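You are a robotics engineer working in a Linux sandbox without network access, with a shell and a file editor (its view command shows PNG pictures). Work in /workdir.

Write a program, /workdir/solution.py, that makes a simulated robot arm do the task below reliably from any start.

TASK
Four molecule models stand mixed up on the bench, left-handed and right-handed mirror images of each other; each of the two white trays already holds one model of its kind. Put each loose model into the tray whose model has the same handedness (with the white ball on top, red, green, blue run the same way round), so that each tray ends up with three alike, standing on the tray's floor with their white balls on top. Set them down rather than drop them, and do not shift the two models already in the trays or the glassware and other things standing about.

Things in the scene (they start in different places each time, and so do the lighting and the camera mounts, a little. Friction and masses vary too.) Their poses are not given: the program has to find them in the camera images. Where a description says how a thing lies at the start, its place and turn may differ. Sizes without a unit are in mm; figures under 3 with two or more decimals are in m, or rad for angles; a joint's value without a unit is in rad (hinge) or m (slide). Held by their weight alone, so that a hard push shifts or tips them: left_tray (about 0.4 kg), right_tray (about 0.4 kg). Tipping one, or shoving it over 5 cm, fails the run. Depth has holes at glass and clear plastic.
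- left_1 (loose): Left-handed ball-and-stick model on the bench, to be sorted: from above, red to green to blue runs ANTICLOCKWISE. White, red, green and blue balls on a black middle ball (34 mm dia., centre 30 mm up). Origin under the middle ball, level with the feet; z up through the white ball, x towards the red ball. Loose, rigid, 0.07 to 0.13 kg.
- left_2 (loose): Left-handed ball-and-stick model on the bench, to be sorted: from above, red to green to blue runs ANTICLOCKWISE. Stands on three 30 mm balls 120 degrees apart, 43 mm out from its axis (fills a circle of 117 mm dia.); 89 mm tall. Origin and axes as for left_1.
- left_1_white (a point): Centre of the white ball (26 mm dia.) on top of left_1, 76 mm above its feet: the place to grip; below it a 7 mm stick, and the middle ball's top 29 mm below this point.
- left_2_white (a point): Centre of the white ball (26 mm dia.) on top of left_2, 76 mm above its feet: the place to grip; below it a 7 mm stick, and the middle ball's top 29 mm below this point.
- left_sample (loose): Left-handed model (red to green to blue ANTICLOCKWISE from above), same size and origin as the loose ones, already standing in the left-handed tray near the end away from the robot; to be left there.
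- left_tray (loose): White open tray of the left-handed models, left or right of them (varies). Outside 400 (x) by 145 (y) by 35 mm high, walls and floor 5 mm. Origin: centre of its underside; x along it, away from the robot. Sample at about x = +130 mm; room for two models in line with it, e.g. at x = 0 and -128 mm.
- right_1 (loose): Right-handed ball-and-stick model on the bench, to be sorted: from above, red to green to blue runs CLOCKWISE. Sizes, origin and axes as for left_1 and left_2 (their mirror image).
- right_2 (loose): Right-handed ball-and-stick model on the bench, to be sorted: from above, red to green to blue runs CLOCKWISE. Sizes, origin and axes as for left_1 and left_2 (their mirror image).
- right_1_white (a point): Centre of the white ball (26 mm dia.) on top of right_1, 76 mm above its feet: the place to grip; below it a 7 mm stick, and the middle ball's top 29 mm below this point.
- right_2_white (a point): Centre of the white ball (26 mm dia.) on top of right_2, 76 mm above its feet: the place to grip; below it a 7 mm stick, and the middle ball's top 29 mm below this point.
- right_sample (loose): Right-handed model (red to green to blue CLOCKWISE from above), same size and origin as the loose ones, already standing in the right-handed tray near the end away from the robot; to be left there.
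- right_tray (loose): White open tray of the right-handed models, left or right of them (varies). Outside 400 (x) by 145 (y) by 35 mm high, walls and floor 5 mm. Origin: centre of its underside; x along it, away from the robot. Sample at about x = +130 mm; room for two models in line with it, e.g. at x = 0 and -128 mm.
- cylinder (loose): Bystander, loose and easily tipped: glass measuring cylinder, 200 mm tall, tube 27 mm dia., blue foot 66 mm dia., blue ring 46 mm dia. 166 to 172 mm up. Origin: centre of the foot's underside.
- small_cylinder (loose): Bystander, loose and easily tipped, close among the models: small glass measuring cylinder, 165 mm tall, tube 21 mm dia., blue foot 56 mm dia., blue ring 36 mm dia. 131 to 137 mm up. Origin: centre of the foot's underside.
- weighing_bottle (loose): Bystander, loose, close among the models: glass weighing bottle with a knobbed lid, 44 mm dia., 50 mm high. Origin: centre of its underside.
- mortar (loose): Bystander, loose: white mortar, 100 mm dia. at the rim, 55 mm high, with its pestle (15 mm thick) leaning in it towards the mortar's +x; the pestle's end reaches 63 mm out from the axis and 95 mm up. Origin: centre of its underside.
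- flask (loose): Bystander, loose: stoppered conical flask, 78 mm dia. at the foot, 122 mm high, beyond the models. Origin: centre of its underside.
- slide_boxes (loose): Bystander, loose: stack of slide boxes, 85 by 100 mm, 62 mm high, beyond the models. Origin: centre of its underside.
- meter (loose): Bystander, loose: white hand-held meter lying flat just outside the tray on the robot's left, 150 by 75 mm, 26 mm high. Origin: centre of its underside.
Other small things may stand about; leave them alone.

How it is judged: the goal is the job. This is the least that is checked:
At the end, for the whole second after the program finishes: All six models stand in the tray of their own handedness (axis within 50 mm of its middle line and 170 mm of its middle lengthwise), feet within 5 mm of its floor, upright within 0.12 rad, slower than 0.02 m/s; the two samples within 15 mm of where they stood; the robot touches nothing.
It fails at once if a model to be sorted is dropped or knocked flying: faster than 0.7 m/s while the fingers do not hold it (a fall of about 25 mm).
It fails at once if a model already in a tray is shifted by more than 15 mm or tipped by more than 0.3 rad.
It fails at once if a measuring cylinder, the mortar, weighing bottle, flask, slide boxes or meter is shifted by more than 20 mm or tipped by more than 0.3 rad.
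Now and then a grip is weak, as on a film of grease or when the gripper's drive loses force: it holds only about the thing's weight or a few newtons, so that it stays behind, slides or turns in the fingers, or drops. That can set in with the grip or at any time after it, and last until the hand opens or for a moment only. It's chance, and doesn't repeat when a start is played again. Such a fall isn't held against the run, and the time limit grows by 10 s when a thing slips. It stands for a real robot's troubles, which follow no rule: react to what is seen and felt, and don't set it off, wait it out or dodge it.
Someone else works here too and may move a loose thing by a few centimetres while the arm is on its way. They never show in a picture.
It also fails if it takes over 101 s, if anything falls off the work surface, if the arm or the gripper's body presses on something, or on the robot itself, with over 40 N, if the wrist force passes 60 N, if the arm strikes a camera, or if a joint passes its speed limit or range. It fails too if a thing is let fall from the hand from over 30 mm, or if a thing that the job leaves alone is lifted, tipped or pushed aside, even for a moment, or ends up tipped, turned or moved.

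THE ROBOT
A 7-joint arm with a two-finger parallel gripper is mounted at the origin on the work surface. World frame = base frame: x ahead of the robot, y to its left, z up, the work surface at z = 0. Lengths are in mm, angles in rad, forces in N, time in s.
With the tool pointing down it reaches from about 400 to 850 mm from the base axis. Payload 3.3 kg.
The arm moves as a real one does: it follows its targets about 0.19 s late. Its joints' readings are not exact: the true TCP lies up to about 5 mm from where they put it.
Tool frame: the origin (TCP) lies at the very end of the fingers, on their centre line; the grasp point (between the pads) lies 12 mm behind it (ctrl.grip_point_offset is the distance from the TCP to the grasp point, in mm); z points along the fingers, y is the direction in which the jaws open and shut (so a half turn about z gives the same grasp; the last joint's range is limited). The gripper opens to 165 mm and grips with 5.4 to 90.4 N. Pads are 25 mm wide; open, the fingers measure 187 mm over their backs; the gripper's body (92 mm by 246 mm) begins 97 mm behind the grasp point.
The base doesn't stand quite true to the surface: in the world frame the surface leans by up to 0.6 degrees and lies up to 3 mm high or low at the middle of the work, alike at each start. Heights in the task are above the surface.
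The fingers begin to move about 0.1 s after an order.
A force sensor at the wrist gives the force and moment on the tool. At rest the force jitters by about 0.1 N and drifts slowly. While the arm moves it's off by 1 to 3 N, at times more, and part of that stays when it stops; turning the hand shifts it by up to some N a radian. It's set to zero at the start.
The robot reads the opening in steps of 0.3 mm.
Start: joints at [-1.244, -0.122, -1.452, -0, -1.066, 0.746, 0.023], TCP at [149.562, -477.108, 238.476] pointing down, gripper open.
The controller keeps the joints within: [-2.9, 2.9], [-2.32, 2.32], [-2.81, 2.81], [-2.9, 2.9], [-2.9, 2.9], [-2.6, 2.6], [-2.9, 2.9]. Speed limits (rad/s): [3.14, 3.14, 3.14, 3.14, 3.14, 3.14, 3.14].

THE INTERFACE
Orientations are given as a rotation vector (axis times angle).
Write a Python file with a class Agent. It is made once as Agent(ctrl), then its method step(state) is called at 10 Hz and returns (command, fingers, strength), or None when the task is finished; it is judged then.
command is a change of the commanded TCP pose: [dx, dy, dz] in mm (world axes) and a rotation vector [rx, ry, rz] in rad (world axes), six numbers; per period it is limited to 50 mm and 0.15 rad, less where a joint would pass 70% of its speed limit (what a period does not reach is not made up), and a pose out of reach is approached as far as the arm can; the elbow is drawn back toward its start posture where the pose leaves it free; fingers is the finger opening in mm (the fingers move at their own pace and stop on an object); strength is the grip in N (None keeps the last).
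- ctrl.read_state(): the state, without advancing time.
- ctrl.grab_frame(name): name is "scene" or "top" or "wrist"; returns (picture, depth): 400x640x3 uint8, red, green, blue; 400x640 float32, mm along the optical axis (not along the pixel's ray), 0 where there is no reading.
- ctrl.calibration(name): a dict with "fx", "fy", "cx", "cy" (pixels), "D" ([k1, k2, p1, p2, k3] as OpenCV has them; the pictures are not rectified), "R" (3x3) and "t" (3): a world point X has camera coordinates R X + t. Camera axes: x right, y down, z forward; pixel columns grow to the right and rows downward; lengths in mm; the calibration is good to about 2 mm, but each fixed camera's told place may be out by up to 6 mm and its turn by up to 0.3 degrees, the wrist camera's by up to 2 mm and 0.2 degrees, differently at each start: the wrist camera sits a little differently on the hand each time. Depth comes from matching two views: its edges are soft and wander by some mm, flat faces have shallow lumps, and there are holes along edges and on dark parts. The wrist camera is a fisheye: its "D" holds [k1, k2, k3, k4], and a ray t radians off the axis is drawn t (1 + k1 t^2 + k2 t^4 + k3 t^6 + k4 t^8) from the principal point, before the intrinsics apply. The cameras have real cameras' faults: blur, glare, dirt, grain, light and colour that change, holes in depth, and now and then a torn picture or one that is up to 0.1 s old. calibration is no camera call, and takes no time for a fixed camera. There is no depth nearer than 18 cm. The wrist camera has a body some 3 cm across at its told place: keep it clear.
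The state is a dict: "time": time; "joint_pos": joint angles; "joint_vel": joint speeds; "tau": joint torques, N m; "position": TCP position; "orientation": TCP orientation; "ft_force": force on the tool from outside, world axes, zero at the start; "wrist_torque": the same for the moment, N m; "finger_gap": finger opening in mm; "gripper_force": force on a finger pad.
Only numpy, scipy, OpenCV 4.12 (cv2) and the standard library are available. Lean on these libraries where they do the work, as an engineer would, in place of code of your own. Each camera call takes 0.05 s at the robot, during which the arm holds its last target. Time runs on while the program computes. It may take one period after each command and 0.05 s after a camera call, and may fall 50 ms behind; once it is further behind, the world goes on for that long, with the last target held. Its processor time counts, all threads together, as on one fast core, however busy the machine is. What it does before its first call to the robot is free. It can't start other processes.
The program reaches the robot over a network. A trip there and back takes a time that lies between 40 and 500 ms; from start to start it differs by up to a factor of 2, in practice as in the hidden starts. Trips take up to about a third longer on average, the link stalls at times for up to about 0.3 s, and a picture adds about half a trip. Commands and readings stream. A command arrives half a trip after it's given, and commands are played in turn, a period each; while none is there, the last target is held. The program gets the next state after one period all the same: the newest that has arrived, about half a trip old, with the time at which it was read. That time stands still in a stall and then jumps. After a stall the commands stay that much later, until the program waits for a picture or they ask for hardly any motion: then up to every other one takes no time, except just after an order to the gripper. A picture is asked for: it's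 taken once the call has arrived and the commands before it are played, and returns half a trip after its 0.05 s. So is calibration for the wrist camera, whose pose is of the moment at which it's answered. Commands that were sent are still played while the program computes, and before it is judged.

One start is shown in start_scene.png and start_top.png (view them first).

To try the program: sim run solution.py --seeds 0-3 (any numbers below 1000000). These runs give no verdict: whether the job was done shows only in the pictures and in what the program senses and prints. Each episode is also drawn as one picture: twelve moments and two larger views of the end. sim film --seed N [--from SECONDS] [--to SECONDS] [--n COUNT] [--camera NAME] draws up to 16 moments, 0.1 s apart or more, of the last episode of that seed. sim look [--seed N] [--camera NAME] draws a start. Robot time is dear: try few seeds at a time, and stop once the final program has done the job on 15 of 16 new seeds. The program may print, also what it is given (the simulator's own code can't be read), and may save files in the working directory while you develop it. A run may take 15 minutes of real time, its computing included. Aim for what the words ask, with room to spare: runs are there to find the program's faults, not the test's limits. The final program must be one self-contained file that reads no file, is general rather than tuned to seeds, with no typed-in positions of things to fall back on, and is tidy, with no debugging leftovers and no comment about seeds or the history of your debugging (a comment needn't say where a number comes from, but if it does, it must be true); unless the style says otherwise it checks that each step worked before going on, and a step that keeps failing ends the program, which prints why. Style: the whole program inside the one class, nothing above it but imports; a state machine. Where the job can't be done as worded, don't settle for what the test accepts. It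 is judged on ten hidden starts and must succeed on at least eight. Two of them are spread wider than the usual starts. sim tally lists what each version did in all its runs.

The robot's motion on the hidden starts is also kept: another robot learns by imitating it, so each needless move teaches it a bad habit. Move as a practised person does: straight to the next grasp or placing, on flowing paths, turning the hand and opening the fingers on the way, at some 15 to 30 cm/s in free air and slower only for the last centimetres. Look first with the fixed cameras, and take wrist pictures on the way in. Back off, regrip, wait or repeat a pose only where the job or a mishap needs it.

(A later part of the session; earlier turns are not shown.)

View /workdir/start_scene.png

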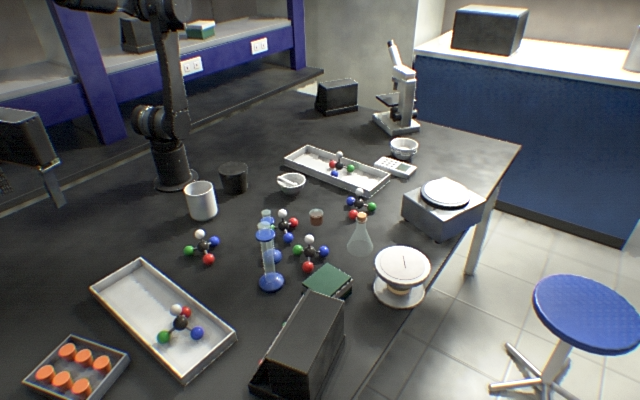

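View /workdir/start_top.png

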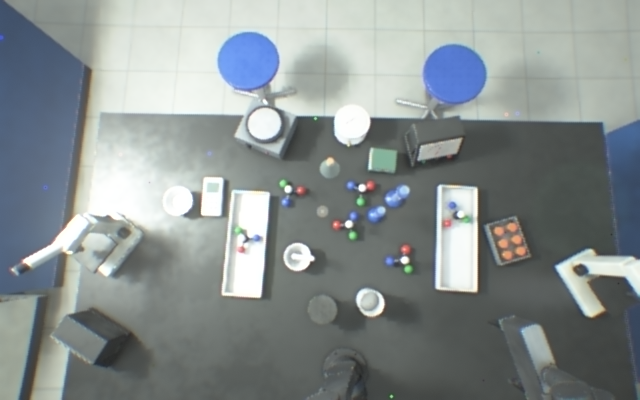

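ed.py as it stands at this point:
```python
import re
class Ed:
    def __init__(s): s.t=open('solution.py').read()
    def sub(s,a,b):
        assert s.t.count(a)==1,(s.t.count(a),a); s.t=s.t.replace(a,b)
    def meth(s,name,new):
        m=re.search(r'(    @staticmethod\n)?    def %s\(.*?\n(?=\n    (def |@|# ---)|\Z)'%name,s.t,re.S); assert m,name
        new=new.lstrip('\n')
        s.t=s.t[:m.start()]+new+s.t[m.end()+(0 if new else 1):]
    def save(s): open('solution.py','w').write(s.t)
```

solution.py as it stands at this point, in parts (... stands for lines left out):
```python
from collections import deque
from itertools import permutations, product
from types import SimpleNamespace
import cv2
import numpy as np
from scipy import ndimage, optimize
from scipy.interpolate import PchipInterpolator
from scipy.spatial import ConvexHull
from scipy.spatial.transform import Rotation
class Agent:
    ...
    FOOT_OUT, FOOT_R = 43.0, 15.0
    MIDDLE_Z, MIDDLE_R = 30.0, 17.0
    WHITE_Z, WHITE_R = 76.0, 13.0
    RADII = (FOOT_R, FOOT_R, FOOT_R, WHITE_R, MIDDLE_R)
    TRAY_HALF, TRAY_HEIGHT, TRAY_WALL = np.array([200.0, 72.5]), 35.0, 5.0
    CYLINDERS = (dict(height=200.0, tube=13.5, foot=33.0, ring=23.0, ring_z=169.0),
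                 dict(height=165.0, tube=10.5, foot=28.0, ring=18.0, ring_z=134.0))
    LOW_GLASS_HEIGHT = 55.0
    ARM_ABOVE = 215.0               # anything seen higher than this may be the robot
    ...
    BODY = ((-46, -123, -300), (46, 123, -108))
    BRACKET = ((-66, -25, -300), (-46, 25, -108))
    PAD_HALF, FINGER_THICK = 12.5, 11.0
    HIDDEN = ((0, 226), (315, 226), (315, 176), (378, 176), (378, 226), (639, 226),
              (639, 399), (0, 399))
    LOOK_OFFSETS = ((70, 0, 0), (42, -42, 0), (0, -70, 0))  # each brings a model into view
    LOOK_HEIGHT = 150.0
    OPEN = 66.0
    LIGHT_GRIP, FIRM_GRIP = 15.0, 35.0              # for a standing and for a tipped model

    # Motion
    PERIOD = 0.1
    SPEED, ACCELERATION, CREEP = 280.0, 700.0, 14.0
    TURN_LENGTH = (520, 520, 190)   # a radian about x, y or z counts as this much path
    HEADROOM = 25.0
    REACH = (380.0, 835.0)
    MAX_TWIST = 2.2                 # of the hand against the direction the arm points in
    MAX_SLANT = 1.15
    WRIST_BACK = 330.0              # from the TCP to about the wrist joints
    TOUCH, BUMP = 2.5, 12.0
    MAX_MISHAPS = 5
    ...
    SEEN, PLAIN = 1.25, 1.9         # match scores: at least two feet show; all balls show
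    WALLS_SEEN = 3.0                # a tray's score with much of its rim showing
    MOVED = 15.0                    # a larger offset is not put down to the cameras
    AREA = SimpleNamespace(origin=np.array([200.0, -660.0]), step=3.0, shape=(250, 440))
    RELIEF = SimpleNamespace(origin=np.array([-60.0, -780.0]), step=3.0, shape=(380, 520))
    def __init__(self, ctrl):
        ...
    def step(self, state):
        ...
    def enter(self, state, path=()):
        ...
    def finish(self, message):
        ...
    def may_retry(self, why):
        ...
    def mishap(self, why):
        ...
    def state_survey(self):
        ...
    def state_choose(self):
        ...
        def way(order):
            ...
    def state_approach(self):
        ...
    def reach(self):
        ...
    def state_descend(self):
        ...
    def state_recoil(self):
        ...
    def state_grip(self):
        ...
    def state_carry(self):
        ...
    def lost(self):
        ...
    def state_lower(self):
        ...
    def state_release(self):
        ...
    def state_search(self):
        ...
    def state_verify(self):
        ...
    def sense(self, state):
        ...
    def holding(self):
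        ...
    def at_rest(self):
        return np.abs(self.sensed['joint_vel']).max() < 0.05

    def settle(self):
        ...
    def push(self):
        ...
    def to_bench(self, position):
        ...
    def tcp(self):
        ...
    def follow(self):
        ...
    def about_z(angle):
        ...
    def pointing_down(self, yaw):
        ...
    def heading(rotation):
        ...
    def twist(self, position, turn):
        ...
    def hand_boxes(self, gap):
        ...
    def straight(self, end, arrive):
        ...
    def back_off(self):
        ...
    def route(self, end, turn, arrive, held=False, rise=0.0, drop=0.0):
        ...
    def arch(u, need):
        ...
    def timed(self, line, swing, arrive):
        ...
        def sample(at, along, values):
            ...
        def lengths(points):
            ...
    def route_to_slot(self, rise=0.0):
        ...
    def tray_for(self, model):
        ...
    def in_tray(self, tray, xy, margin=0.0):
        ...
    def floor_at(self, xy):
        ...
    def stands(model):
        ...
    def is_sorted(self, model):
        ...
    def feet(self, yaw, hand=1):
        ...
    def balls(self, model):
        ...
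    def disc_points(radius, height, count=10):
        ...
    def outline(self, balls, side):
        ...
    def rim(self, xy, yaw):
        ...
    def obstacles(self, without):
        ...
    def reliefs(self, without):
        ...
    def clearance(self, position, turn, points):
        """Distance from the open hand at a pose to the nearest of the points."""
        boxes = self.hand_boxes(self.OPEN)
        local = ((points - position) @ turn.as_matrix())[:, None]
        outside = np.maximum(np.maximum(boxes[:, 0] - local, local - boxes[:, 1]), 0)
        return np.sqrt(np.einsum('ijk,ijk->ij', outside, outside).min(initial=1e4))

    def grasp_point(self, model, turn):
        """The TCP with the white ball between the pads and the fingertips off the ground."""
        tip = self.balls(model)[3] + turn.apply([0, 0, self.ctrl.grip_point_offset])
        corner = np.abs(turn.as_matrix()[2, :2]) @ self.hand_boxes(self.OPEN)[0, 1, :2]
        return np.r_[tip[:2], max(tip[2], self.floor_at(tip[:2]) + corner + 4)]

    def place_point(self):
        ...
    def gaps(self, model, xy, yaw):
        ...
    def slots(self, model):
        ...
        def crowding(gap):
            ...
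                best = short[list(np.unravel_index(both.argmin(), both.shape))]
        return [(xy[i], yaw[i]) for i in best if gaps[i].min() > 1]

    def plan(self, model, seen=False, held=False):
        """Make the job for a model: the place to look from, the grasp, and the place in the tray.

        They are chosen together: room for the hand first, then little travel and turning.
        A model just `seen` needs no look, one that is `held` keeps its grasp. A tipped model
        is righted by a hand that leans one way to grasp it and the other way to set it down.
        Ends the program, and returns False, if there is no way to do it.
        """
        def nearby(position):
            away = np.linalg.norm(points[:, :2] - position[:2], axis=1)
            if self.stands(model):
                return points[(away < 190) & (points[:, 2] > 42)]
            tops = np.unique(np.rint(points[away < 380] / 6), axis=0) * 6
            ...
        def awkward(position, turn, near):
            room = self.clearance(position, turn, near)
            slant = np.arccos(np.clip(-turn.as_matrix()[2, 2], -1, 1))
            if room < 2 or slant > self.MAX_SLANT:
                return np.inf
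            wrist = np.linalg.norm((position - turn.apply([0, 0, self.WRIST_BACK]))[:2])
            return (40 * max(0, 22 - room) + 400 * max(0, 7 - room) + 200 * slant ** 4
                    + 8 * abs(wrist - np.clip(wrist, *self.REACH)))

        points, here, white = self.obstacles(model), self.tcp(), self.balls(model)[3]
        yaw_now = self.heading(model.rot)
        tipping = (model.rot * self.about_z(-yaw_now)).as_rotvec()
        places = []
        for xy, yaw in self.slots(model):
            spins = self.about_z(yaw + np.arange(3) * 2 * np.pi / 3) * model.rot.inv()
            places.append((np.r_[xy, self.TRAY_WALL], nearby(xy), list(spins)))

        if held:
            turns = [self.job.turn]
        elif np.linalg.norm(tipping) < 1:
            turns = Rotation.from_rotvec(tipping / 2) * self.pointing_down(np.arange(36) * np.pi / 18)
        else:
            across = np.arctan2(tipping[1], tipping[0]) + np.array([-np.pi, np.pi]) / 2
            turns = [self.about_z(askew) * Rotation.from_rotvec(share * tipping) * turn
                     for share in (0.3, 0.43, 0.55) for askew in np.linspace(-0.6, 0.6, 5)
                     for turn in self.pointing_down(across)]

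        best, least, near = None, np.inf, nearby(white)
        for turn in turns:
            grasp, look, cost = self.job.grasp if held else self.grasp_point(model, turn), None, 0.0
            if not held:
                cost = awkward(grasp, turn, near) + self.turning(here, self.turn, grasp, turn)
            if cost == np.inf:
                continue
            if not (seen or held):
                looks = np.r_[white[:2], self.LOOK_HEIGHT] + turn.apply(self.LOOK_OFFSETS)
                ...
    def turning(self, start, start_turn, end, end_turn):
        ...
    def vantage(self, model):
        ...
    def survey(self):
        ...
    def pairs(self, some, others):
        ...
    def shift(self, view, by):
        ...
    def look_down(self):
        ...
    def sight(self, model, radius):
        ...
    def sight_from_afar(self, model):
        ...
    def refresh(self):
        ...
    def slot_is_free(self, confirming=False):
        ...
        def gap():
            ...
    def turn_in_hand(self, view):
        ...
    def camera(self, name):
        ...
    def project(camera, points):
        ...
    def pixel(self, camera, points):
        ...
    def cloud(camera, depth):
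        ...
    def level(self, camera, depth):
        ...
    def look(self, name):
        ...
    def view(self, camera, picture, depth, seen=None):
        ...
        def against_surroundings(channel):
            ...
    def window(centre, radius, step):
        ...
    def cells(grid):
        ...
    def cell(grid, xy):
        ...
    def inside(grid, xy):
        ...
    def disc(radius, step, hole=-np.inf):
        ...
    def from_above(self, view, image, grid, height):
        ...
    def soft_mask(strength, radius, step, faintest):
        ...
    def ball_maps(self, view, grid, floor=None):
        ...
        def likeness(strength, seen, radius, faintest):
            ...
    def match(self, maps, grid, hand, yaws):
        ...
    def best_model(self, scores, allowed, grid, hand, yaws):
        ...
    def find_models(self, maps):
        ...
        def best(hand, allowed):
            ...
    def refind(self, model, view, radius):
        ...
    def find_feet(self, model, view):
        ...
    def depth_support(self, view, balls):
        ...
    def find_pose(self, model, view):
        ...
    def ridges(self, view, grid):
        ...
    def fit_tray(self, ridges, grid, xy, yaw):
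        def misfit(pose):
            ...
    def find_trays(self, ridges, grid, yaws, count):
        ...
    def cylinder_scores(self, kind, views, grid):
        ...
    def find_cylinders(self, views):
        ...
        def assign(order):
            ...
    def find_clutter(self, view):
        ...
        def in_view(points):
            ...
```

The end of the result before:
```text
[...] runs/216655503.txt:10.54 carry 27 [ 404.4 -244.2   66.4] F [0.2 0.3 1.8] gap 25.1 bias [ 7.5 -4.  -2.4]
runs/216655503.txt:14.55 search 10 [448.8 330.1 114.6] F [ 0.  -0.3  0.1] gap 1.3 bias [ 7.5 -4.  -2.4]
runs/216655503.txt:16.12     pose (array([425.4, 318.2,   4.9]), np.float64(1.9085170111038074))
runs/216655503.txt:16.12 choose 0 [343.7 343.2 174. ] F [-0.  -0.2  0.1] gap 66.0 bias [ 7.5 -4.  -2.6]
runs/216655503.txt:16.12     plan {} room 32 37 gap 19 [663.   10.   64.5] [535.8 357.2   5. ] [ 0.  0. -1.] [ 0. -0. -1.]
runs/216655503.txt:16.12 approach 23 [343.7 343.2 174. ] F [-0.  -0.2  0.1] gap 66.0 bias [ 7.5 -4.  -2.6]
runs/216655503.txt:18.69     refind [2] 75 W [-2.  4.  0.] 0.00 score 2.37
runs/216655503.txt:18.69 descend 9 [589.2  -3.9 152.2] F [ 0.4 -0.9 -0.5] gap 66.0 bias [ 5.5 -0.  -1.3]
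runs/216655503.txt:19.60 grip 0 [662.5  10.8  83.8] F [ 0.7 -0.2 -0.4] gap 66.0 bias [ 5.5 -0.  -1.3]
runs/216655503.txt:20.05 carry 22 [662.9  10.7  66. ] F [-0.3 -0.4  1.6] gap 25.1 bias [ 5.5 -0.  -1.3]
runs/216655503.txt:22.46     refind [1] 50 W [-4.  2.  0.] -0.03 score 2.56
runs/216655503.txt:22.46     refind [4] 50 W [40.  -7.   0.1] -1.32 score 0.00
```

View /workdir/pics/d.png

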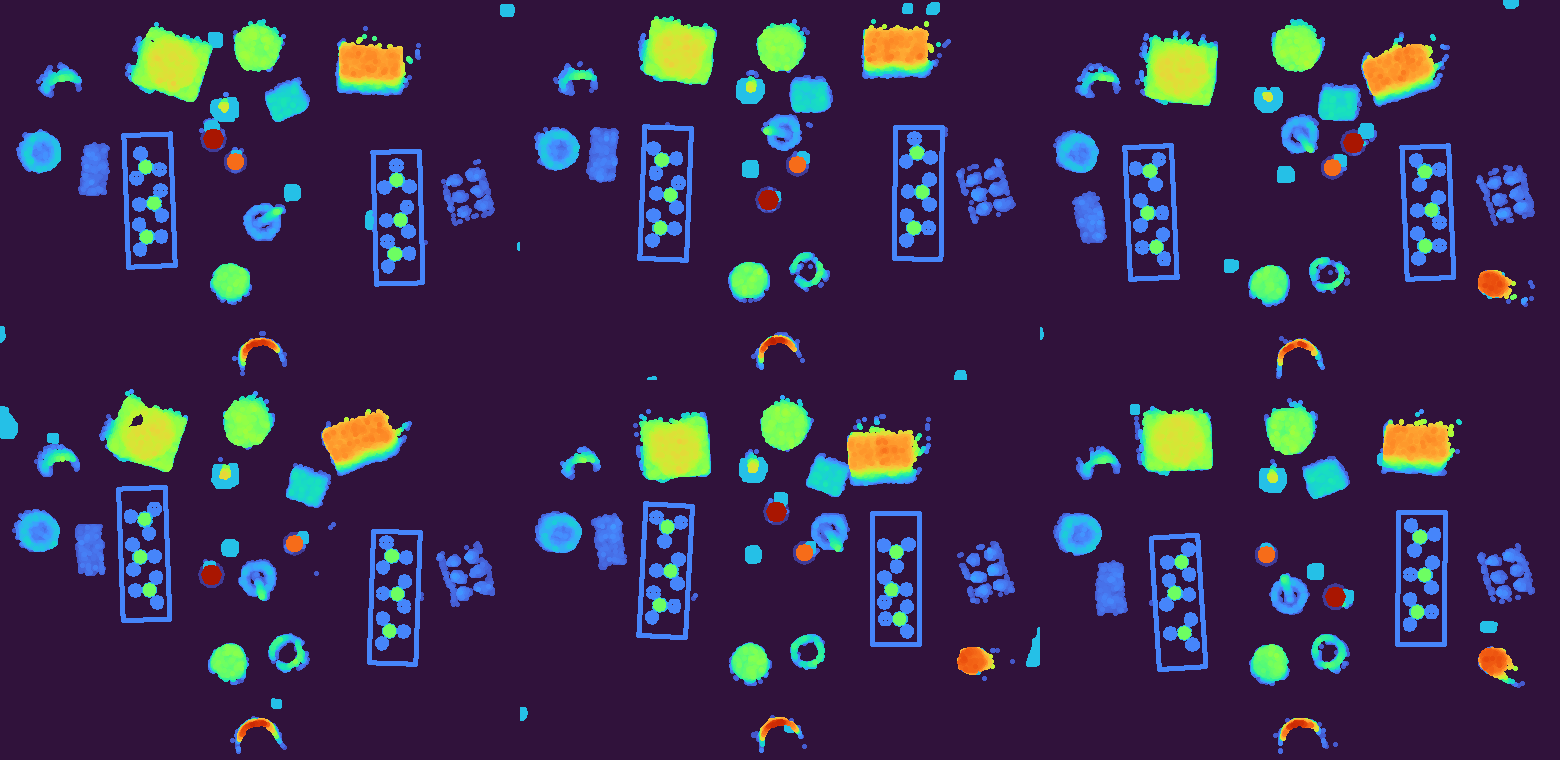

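```bash
cd /workdir; cat > e6.py <<'E'
from ed import Ed
e=Ed()
a=e.t.index("        if held:\n            turns = [self.job.turn]");b=e.t.index("        best, least, near =")
e.t=e.t[:a]+e.t[b:]
e.sub("        for turn in turns:\n","        for turn in [self.job.turn] if held else self.grasp_turns(model):\n")
e.sub('''        yaw_now = self.heading(model.rot)
        tipping = (model.rot * self.about_z(-yaw_now)).as_rotvec()
''','')
e.sub('''    def grasp_point(''','''    def grasp_turns(self, model):
        """Tool orientations worth trying. A tipped model is righted by a hand that leans
        one way to grasp it and the other way to set it down."""
        tipping = (model.rot * self.about_z(-self.heading(model.rot))).as_rotvec()
        angle = np.linalg.norm(tipping)
        if angle < 1:
            return Rotation.from_rotvec(tipping / 2) * self.pointing_down(np.arange(36) * np.pi / 18)
        across = np.arctan2(tipping[1], tipping[0]) + np.array([-np.pi, np.pi]) / 2
        most = min(0.98 * self.MAX_SLANT / angle, 0.8)
        return [self.about_z(askew) * Rotation.from_rotvec(share * tipping) * turn
                for share in (1 - most, 0.5, most) for askew in np.linspace(-0.6, 0.6, 5)
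                for turn in self.pointing_down(across)]

    def grasp_point(''')
e.sub(''' keeps its grasp. A tipped model
        is righted by a hand that leans one way to grasp it and the other way to set it down.
''',''' keeps its grasp.
''')
e.sub("max() < 0.05","max() < 0.1")
e.sub("OPEN = 66.0","OPEN = 76.0")
e.save()
E
python3 e6.py; sed -n 1,420p solution.py
```

```bash
cd /workdir; mv runs/* old; cat solution.py wrap.txt > dev.py; sim run dev.py --seeds 8-17 | grep -v drawn; python3 chk.py runs/*.pkl; grep -h plan runs/*.txt | grep -o "room [0-9]* [0-9]* gap [0-9]*" | sort -k2 -n | head -8
```

```text
from collections import deque
from itertools import permutations, product
from types import SimpleNamespace

import cv2
import numpy as np
from scipy import ndimage, optimize
from scipy.interpolate import PchipInterpolator
from scipy.spatial import ConvexHull
from scipy.spatial.transform import Rotation


class Agent:
    """Sorts molecule models into the tray whose sample has the same handedness.

    A state machine; each state is a method `state_...`:

        survey -> choose -> approach -> descend -> grip -> carry -> lower -> release
                    ^  \\-> verify -> done                                       |
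                    +-----------------------------------------------------------+

    A model that is missed, lost or not where it should be leads to `search`.

    Positions are in mm in the bench frame: x and y as the top camera sees them, z above
    the surface. Wrist pictures tie that frame to the robot's (`lean` and `bias`).
    A model's `hand` is +1 if red, green, blue run anticlockwise from above, else -1.
    """

    # The things
    FOOT_OUT, FOOT_R = 43.0, 15.0
    MIDDLE_Z, MIDDLE_R = 30.0, 17.0
    WHITE_Z, WHITE_R = 76.0, 13.0
    RADII = (FOOT_R, FOOT_R, FOOT_R, WHITE_R, MIDDLE_R)
    TRAY_HALF, TRAY_HEIGHT, TRAY_WALL = np.array([200.0, 72.5]), 35.0, 5.0
    CYLINDERS = (dict(height=200.0, tube=13.5, foot=33.0, ring=23.0, ring_z=169.0),
                 dict(height=165.0, tube=10.5, foot=28.0, ring=18.0, ring_z=134.0))
    LOW_GLASS_HEIGHT = 55.0
    ARM_ABOVE = 215.0               # anything seen higher than this may be the robot

    # The hand: boxes (low corner, high corner) in the tool frame, and what it hides from
    # the wrist camera (pixels)
    BODY = ((-46, -123, -300), (46, 123, -108))
    BRACKET = ((-66, -25, -300), (-46, 25, -108))
    PAD_HALF, FINGER_THICK = 12.5, 11.0
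    HIDDEN = ((0, 226), (315, 226), (315, 176), (378, 176), (378, 226), (639, 226),
              (639, 399), (0, 399))
    LOOK_OFFSETS = ((70, 0, 0), (42, -42, 0), (0, -70, 0))  # each brings a model into view
    LOOK_HEIGHT = 150.0
    OPEN = 76.0
    LIGHT_GRIP, FIRM_GRIP = 15.0, 35.0              # for a standing and for a tipped model

    # Motion
    PERIOD = 0.1
    SPEED, ACCELERATION, CREEP = 280.0, 700.0, 14.0
    TURN_LENGTH = (520, 520, 190)   # a radian about x, y or z counts as this much path
    HEADROOM = 25.0
    REACH = (380.0, 835.0)
    MAX_TWIST = 2.2                 # of the hand against the direction the arm points in
    MAX_SLANT = 1.15
    WRIST_BACK = 330.0              # from the TCP to about the wrist joints
    TOUCH, BUMP = 2.5, 12.0
    MAX_MISHAPS = 5

    # Vision
    SEEN, PLAIN = 1.25, 1.9         # match scores: at least two feet show; all balls show
    WALLS_SEEN = 3.0                # a tray's score with much of its rim showing
    MOVED = 15.0                    # a larger offset is not put down to the cameras
    AREA = SimpleNamespace(origin=np.array([200.0, -660.0]), step=3.0, shape=(250, 440))
    RELIEF = SimpleNamespace(origin=np.array([-60.0, -780.0]), step=3.0, shape=(380, 520))

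    def __init__(self, ctrl):
        cv2.setNumThreads(1)
        self.ctrl = ctrl
        self.current = self.state_survey
        self.ticks = 0
        self.sensed = None
        self.history = deque(maxlen=12)
        self.path = deque()
        self.goal = self.turn = None        # commanded pose, robot frame
        self.pace = 0.0                     # commanded speed
        self.fingers, self.strength = self.OPEN, self.LIGHT_GRIP
        self.lean, self.bias = np.eye(3), np.zeros(3)
        self.cameras = {}
        self.picture_age = 0.0
        self.models, self.trays, self.cylinders = [], [], []
        self.clutter = np.empty((0, 3))
        self.job = None

    def step(self, state):
        self.sense(state)
        while self.current is not None:
            command = self.current()
            if command is not None:
                self.ticks += 1
                return command, self.fingers, self.strength
        return None

    # ------------------------------------------------------------------ states
    # A state returns this period's command, or None after entering another state.

    def enter(self, state, path=()):
        self.current, self.path, self.ticks = state, deque(path), 0

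    def finish(self, message):
        print(message)
        self.enter(None)

    def may_retry(self, why):
        """Count a mishap with the job's model; too many of them end the program."""
        self.job.model.mishaps += 1
        if self.job.model.mishaps > self.MAX_MISHAPS:
            self.finish(f"Giving up after {self.MAX_MISHAPS} retries with one model: {why}.")
            return False
        print(f"{self.sensed['time']:.1f} s: {why}; trying again.")
        return True

    def mishap(self, why):
        """Open the hand and go to look for the job's model."""
        if self.may_retry(why):
            self.fingers, self.pace = self.OPEN, 0.0
            self.enter(self.state_search, self.route(*self.vantage(self.job.model), arrive=20))

    def state_survey(self):
        """Find everything with the fixed cameras."""
        for _ in range(4):
            trouble = self.survey()
            if trouble is None:
                self.sense(self.ctrl.read_state())
                self.settle()
                return self.enter(self.state_choose)
        return self.finish(f"Giving up: {trouble}.")

    def state_choose(self):
        """Start on the model that makes the whole remaining way shortest."""
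        waiting = [m for m in self.models if not self.is_sorted(m)]
        if not waiting:
            clear = np.r_[self.tcp()[:2], max(self.tcp()[2] + 1, self.LOOK_HEIGHT)]
            return self.enter(self.state_verify, self.straight(clear, arrive=60))

        def way(order):
            stops = [p for m in order for p in (m.pos[:2], self.tray_for(m).xy)]
            return np.linalg.norm(np.diff([self.tcp()[:2]] + stops, axis=0), axis=1).sum()

        if self.plan(min(permutations(waiting), key=way)[0]):
            self.enter(self.state_approach, self.route(self.job.look, self.job.turn, arrive=40))
        return None

    def state_approach(self):
        """Fly towards the model and take a wrist picture just short of it."""
        if self.path:
            return self.follow()
        job, model = self.job, self.job.model
        pos, rot = model.pos, model.rot
        if not self.sight(model, 75):
            return self.mishap("the model is not to be seen where it stood")
        if np.linalg.norm(model.pos - pos) < 6 and (model.rot * rot.inv()).magnitude() < 0.2:
            job.grasp, job.spin = self.grasp_point(model, job.turn), job.spin * rot * model.rot.inv()
        elif not self.plan(model, seen=True):
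            return None
        return self.reach()

    def reach(self):
        self.enter(self.state_descend, self.route(self.job.grasp, self.job.turn, drop=45, arrive=25))

    def state_descend(self):
        """Bring the open fingers down either side of the white ball."""
        if np.linalg.norm(self.push()) > self.BUMP:
            return self.enter(self.state_recoil, self.back_off())
        return self.follow() if self.path else self.enter(self.state_grip)

    def state_recoil(self):
        """Draw back from an unexpected contact."""
        return self.follow() if self.path else self.mishap("the fingers met something")

    def state_grip(self):
        """Close, and go on once the fingers press on the ball."""
        job = self.job
        self.fingers = 0.0
        self.strength = self.LIGHT_GRIP if self.stands(job.model) else self.FIRM_GRIP
        if self.ticks == 1:
            self.refresh()
        if abs(self.sensed['finger_gap'] - 2 * self.WHITE_R) < 3 and self.sensed['gripper_force'] > 0.2:
            if self.at_rest():
                self.settle()
            job.grasp, job.turn = self.tcp(), self.turn
            return self.enter(self.state_carry, self.route_to_slot(rise=35))
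        if not self.holding() or self.ticks > 12:
            return self.mishap("the fingers did not close on the white ball")
        return self.follow()

    def state_carry(self):
        """Carry the model to above its place and check the tray on the way in."""
        if not self.holding():
            return self.lost()
        if self.path:
            return self.follow()
        if not (self.slot_is_free() or self.slot_is_free(confirming=True)):
            if self.may_retry("the place in the tray no longer fits") and self.plan(self.job.model, held=True):
                self.enter(self.state_carry, self.route_to_slot())
            return None
        down = self.place_point()
        creep = [(down + [0, 0, z], self.turn) for z in np.arange(2, -10, -self.CREEP * self.PERIOD)]
        return self.enter(self.state_lower, self.straight(creep[0][0], arrive=20) + creep[1:])

    def lost(self):
        """The model has left the fingers: expect it below where the hand now is."""
        self.job.model.pos = np.r_[self.to_bench(self.sensed['position'])[:2], 0.0]
        return self.mishap("the model slipped from the fingers")

    def state_lower(self):
        """Go down until the feet are felt to touch the tray's floor."""
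        if not self.holding():
            return self.lost()
        job, here = self.job, self.to_bench(self.sensed['position'])
        above, push = here[2] - self.place_point()[2], self.push()[2]
        job.felt = above < 16 and push > self.TOUCH * (1 if above < 5 else 2)
        if job.felt or (not self.path and above < -7):  # a weak grip gives way unfelt
            job.model.pos, job.model.rot = job.slot, job.spin * job.model.rot
            return self.enter(self.state_release, [(np.r_[self.tcp()[:2], here[2]], self.turn)])
        if push > self.BUMP or self.ticks > 40:
            if self.may_retry("the feet did not come down on the tray's floor"):
                self.enter(self.state_carry, self.back_off())
            return None
        return self.follow()

    def state_release(self):
        """Open, and leave once the fingers are off the ball."""
        self.fingers, self.pace = self.OPEN, 0.0
        if self.ticks == 1 and not all(map(self.is_sorted, self.models)):
            self.refresh()
        if self.sensed['finger_gap'] > 2 * self.WHITE_R + 4:
            return self.enter(self.state_choose) if self.job.felt else self.mishap("no floor was felt")
        if self.ticks > 30:
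            return self.finish("Giving up: the fingers do not open.")
        return self.follow()

    def state_search(self):
        """Look for a mislaid model, standing or tipped, from where the hand does not hide it."""
        if self.path or (not self.at_rest() and self.ticks < 60):
            return self.follow()
        model = self.job.model
        found = self.find_pose(model, self.look_down())
        self.settle()
        if found is not None:
            model.pos, model.rot = found.pos, found.rot
        else:   # colour alone can take a leaning model for a standing one: another view first
            there = self.sight_from_afar(model)
            if model.mishaps < 2 or not (self.sight(model, 160) or there):
                return self.mishap("the model is not in sight")
        if self.is_sorted(model):
            return self.enter(self.state_choose)
        return self.reach() if self.plan(model, seen=True) else None

    def state_verify(self):
        """With the hand clear, see that every model stands where it was put."""
        if self.path:
            return self.follow()
        views = [self.look(name) for name in ('top', 'scene', 'wrist')]
        for model in self.models:
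            if model.sample or any(self.refind(model, v, 20).score > self.SEEN for v in views):
                continue
            self.job = SimpleNamespace(model=model)
            return self.mishap("a model is not seen standing where it was put")
        return self.finish(f"Done at {self.sensed['time']:.1f} s: three alike in each tray.")

    # ------------------------------------------------------------------ the robot

    def sense(self, state):
        self.sensed = state
        if not self.history or state['time'] > self.history[-1]['time']:
            self.history.append(state)

    def holding(self):
        return self.sensed['finger_gap'] > 1.3 * self.WHITE_R

    def at_rest(self):
        return np.abs(self.sensed['joint_vel']).max() < 0.1

    def settle(self):
        """At rest the commanded pose is the measured one, whatever the commands added up to."""
        self.goal = np.array(self.sensed['position'])
        self.turn = Rotation.from_rotvec(self.sensed['orientation'])

    def push(self):
        """The force on the tool beyond its level over the last second or so."""
        return self.sensed['ft_force'] - np.median([s['ft_force'] for s in self.history], axis=0)

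    def to_bench(self, position):
        return self.lean.T @ (position - self.bias)

    def tcp(self):
        return self.to_bench(self.goal)

    def follow(self):
        """The command for the path's next pose; with none left, hold still."""
        position, turn = self.path.popleft() if self.path else (self.tcp(), self.turn)
        goal = self.lean @ position + self.bias
        command = np.r_[goal - self.goal, (turn * self.turn.inv()).as_rotvec()]
        self.goal, self.turn, self.pace = goal, turn, np.linalg.norm(command[:3]) / self.PERIOD
        return command

    @staticmethod
    def about_z(angle):
        return Rotation.from_rotvec(np.multiply.outer(angle, [0, 0, 1.0]))

    def pointing_down(self, yaw):
        """Tool orientation with the wrist camera on the side that `yaw` points to."""
        return self.about_z(yaw) * Rotation.from_rotvec([0, np.pi, 0])

    @staticmethod
    def heading(rotation):
        """The part of a rotation that is about the vertical."""
        _, _, z, w = rotation.as_quat()
        return (2 * np.arctan2(z, w) + np.pi) % (2 * np.pi) - np.pi

    def twist(self, position, turn):
        """About how far the last joint is from its middle at a pose."""
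        return self.heading(turn * self.pointing_down(np.arctan2(position[1], position[0])).inv())

    def hand_boxes(self, gap):
        half = gap / 2 + self.FINGER_THICK
        fingers = ((-self.PAD_HALF, -half, self.BODY[1][2]), (self.PAD_HALF, half, 0))
        return np.array([fingers, self.BODY, self.BRACKET], float)

    # ------------------------------------------------------------------ paths

    def straight(self, end, arrive):
        return self.timed(np.c_[[self.tcp(), end], [0, 0]], np.zeros(3), arrive)

    def back_off(self):
        """Straight up from where the hand really is."""
        here = self.to_bench(self.sensed['position'])
        first = self.tcp() + np.clip(here - self.tcp(), -28, 28)
        return [(first, self.turn)] + [(here + [0, 0, z], self.turn) for z in (8, 18, 26, 30, 30, 30)]

    def route(self, end, turn, arrive, held=False, rise=0.0, drop=0.0):
        """A flowing path to a pose, round or over whatever is in the way.

        It starts with `rise` mm straight up, ends with `drop` mm straight down, and arrives
        at the speed `arrive`. With `held`, the job's model is in the hand.
        """
        start = self.tcp()
        swing = (turn * self.turn.inv()).as_rotvec()
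        chord = (end - start)[:2]
        span = np.linalg.norm(chord)
        u = np.linspace(0, 1, int(max(span, 130 * np.linalg.norm(swing)) / 8) + 3)

        turns = (Rotation.from_rotvec(np.outer(u, swing)) * self.turn).as_matrix()
        levels = 1 if turns[:, 2, 2].max() < -0.99 else 5   # a tilted hand's sides overhang
        hand = [[x, y, z] for lo, hi in self.hand_boxes(self.OPEN)
                for x in np.linspace(lo[0], hi[0], int((hi[0] - lo[0]) / 25) + 2)
                for y in np.linspace(lo[1], hi[1], int((hi[1] - lo[1]) / 25) + 2)
                for z in np.linspace(hi[2], lo[2], levels)]
        points = np.einsum('nij,kj->nki', turns, hand)
        if held:
            in_hand = self.job.turn.inv().apply(self.balls(self.job.model) - self.job.grasp)
            points = np.hstack([points, self.outline(np.einsum('nij,kj->nki', turns, in_hand), -1)])
        tight, wide = self.reliefs(self.job.model if held else None)
        near_end = (np.minimum(u, 1 - u) * (len(u) - 1) < 2.5)[:, None]

        options = []
        for bulge in (0, 0.1, -0.1, 0.2, -0.2, 0.32, -0.32) if span > 100 else (0,):
            xy = start[:2] + np.outer(u, chord) + np.outer(bulge * np.sin(np.pi * u), [-chord[1], chord[0]])
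            cell = self.cell(self.RELIEF, xy[:, None] + points[..., :2])
            below = np.where(near_end, tight[cell], wide[cell])
            need = (below - points[..., 2]).max(1) + self.HEADROOM
            need[0] = max(need[0], start[2] + rise)
            need[-1] = max(need[-1], end[2] + drop)
            line = np.vstack([np.r_[start, 0], np.c_[xy, self.arch(u, need), u], np.r_[end, 1]])
            cost = np.linalg.norm(np.diff(line[:, :3], axis=0), axis=1).sum()
            radius = np.linalg.norm(xy, axis=1)
            cost += 10 * np.abs(radius - np.clip(radius, *self.REACH)).max()
            if held:    # rather carry it past things than over them
                cost += 2 * span * np.mean(tight[cell][:, len(hand):].max(1) > self.TRAY_HEIGHT + 10)
            options.append((cost, line))
        return self.timed(min(options, key=lambda o: o[0])[1], swing, arrive)

    @staticmethod
    def arch(u, need):
        """The lowest profile without dips that stays above `need`."""
        base = need.min() - 1
        hull = ConvexHull(np.vstack([np.c_[u, need], [[0, base], [1, base]]]))
        top = np.sort(hull.vertices[hull.vertices < len(u)])
        return np.interp(u, u[top], need[top])

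    def timed(self, line, swing, arrive):
        """Round the corners of a line of (x, y, z, share of `swing`); one pose a period."""
        def sample(at, along, values):
            return np.column_stack([np.interp(at, along, column) for column in values.T])

        def lengths(points):
            return np.r_[0, np.cumsum(np.linalg.norm(np.diff(points, axis=0), axis=1) + 1e-6)]

        scale = np.array([1, 1, 1, np.linalg.norm(swing * self.TURN_LENGTH) + 1e-3])
        s = lengths(line * scale)
        points = sample(np.linspace(0, s[-1], int(s[-1] / 2) + 5), s, line * scale)
        half = min(20, len(points) // 3)
        padded = np.pad(points, ((half, half), (0, 0)), 'reflect', reflect_type='odd')
        points = ndimage.uniform_filter1d(padded, 2 * half + 1, axis=0)[half:-half]

        s = lengths(points)
        bend = np.linalg.norm(np.gradient(np.gradient(points, s, axis=0), s, axis=0), axis=1)
        speed = np.minimum(self.SPEED, np.sqrt(1.5 * self.ACCELERATION / (bend + 1e-9)))
        speed = np.minimum(speed, arrive + 5 * (s[-1] - s))
        speed[0] = min(self.pace, speed[0])
        gain = 2 * self.ACCELERATION * s
        speed = np.sqrt(np.maximum(0, np.minimum(
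            np.minimum.accumulate(speed ** 2 - gain) + gain,
            np.minimum.accumulate((speed ** 2 + gain)[::-1])[::-1] - gain)))
        t = np.r_[0, np.cumsum(2 * np.diff(s) / (speed[1:] + speed[:-1] + 1e-3))]
        poses = sample(np.linspace(0, t[-1], int(t[-1] / self.PERIOD) + 2)[1:], t, points) / scale
        turns = Rotation.from_rotvec(np.outer(poses[:, 3], swing)) * self.turn
        return list(zip(poses[:, :3], turns))

    def route_to_slot(self, rise=0.0):
        return self.route(self.place_point() + [0, 0, 45], self.job.spin * self.job.turn,
                          arrive=90, held=True, rise=rise, drop=25)

    # ------------------------------------------------------------------ planning
```

```text
seed 8: ran (38.42 s, 1.79 s of it while the program computed)
  peaks (forces smoothed over 0.04 s; joint_speed as a share of its limit): {'wrist_N': 18.62, 'joint_speed': 0.23}; upsets: ['left_1 was moved 16 mm at 8.5 s']
  printed:
    runs/216731010
    10.1 MOVED [ 0.  0.  0.  0.  0.  0.  0.  0.  0.  0.  0.  0.  0.  0. 12. 10.]
    Done at 36.9 s: three alike in each tray.
seed 9: ran (38.53 s, 1.68 s of it while the program computed)
  peaks (forces smoothed over 0.04 s; joint_speed as a share of its limit): {'wrist_N': 14.54, 'joint_speed': 0.25}; upsets: ['left_1 was moved 22 mm at 4.0 s']
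  printed:
    runs/216730984
    29.0 s: the model slipped from the fingers; trying again.
    Done at 37.0 s: three alike in each tray.
seed 10: ran (30.85 s, 1.8 s of it while the program computed)
  peaks (forces smoothed over 0.04 s; joint_speed as a share of its limit): {'wrist_N': 12.54, 'joint_speed': 0.36}
  printed:
    runs/216731001
    Done at 29.4 s: three alike in each tray.
seed 11: ran (34.18 s, 1.64 s of it while the program computed)
  peaks (forces smoothed over 0.04 s; joint_speed as a share of its limit): {'wrist_N': 13.93, 'joint_speed': 0.28}
  printed:
    runs/216731004
    Done at 32.7 s: three alike in each tray.
seed 12: ran (30.97 s, 1.59 s of it while the program computed)
  peaks (forces smoothed over 0.04 s; joint_speed as a share of its limit): {'wrist_N': 12.01, 'joint_speed': 0.37}
  printed:
    runs/216779073
    Done at 29.5 s: three alike in each tray.
seed 13: ran (35.2 s, 1.49 s of it while the program computed)
  peaks (forces smoothed over 0.04 s; joint_speed as a share of its limit): {'wrist_N': 33.04, 'joint_speed': 0.27}; upsets: ['left_1 was moved 32 mm at 4.2 s']
  printed:
    runs/216781798
    8.8 MOVED [  0.   0.   0.   0.   0.   0.   0.   0. -18. -27.   0.   0.   0.   0.   0.   0.]
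    Done at 33.7 s: three alike in each tray.
seed 14: ran (34.28 s, 1.74 s of it while the program computed)
  peaks (forces smoothed over 0.04 s; joint_speed as a share of its limit): {'wrist_N': 15.99, 'joint_speed': 0.37}
  printed:
    runs/216786378
    17.7 s: the model slipped from the fingers; trying again.
    Done at 32.7 s: three alike in each tray.
seed 15: ran (31.9 s, 1.4 s of it while the program computed)
  peaks (forces smoothed over 0.04 s; joint_speed as a share of its limit): {'wrist_N': 23.6, 'joint_speed': 0.35}
  printed:
    runs/216800449
    Done at 30.4 s: three alike in each tray.
seed 16: ran (32.46 s, 1.56 s of it while the program computed)
  peaks (forces smoothed over 0.04 s; joint_speed as a share of its limit): {'wrist_N': 14.17, 'joint_speed': 0.3}; upsets: ['left_1 was moved 20 mm at 4.5 s']
  printed:
    runs/216822401
    5.3 MOVED [ 0.  0.  0.  0.  0.  0.  0.  0.  0.  0.  0.  0. 23. -3.  0.  0.]
    Done at 31.0 s: three alike in each tray.
seed 17: ran (41.86 s, 1.76 s of it while the program computed)
  peaks (forces smoothed over 0.04 s; joint_speed as a share of its limit): {'wrist_N': 13.9, 'joint_speed': 0.33}
  printed:
    runs/216830488
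    5.2 s: the model slipped from the fingers; trying again.
    7.2 s: the model is not in sight; trying again.
    32.8 s: the model slipped from the fingers; trying again.
    Done at 40.4 s: three alike in each tray.
10 run
runs/216730984.pkl scores [1.8 2.1 1.5 0.8 2.2 2.4] gaps [18.4 19.  16.5 17.5] samples moved [2.2 1. ] vmax 282 cpu [0.14, 0.14, 0.19, 0.71]
runs/216731001.pkl scores [2.6 2.7 0.9 2.2 2.3 2.5] gaps [19.  17.8 14.7 13.8] samples moved [1. 0.] vmax 276 cpu [0.13, 0.13, 0.14, 0.72]
runs/216731004.pkl scores [1.9 2.5 2.5 0.7 1.8 2. ] gaps [19.6 18.7 13.9 11.5] samples moved [2.8 1.4] vmax 284 cpu [0.15, 0.15, 0.15, 0.66]
runs/216731010.pkl scores [1.7 2.7 2.6 2.5 1.  2.7] gaps [14.9 18.3 19.  16.5] samples moved [1.4 0. ] vmax 288 cpu [0.11, 0.14, 0.16, 0.68]
runs/216779073.pkl scores [2.5 2.5 1.7 0.4 2.4 2.7] gaps [17.8 19.  18.  18.4] samples moved [0. 1.] vmax 286 cpu [0.11, 0.13, 0.13, 0.54]
runs/216781798.pkl scores [2.6 2.6 2.  2.4 2.4 2.5] gaps [14.8 17.3 17.3 18.4] samples moved [1. 1.] vmax 286 cpu [0.1, 0.11, 0.14, 0.59]
runs/216786378.pkl scores [2.5 0.2 2.7 0.7 0.  2.6] gaps [18.3 19.  19.  17. ] samples moved [ 1.  25.9] vmax 284 cpu [0.11, 0.11, 0.19, 0.65]
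runs/216800449.pkl scores [2.6 2.6 1.9 2.5 2.6 2.5] gaps [11.1 11.9 19.5 11.1] samples moved [1.  1.4] vmax 280 cpu [0.11, 0.11, 0.11, 0.62]
runs/216822401.pkl scores [2.5 2.7 2.6 0.6 2.5 2.6] gaps [14.9 19.  17.3 17.9] samples moved [1. 1.] vmax 283 cpu [0.11, 0.13, 0.13, 0.68]
runs/216830488.pkl scores [2.6 0.8 2.6 0.7 2.7 0.3] gaps [11.1 19.  19.8 18. ] samples moved [1.4 2.2] vmax 286 cpu [0.17, 0.18, 0.25, 0.77]
room 12 35 gap 19
room 18 35 gap 19
room 19 35 gap 19
room 20 50 gap 19
room 21 35 gap 19
room 23 34 gap 19
room 23 36 gap 19
room 23 37 gap 19
```

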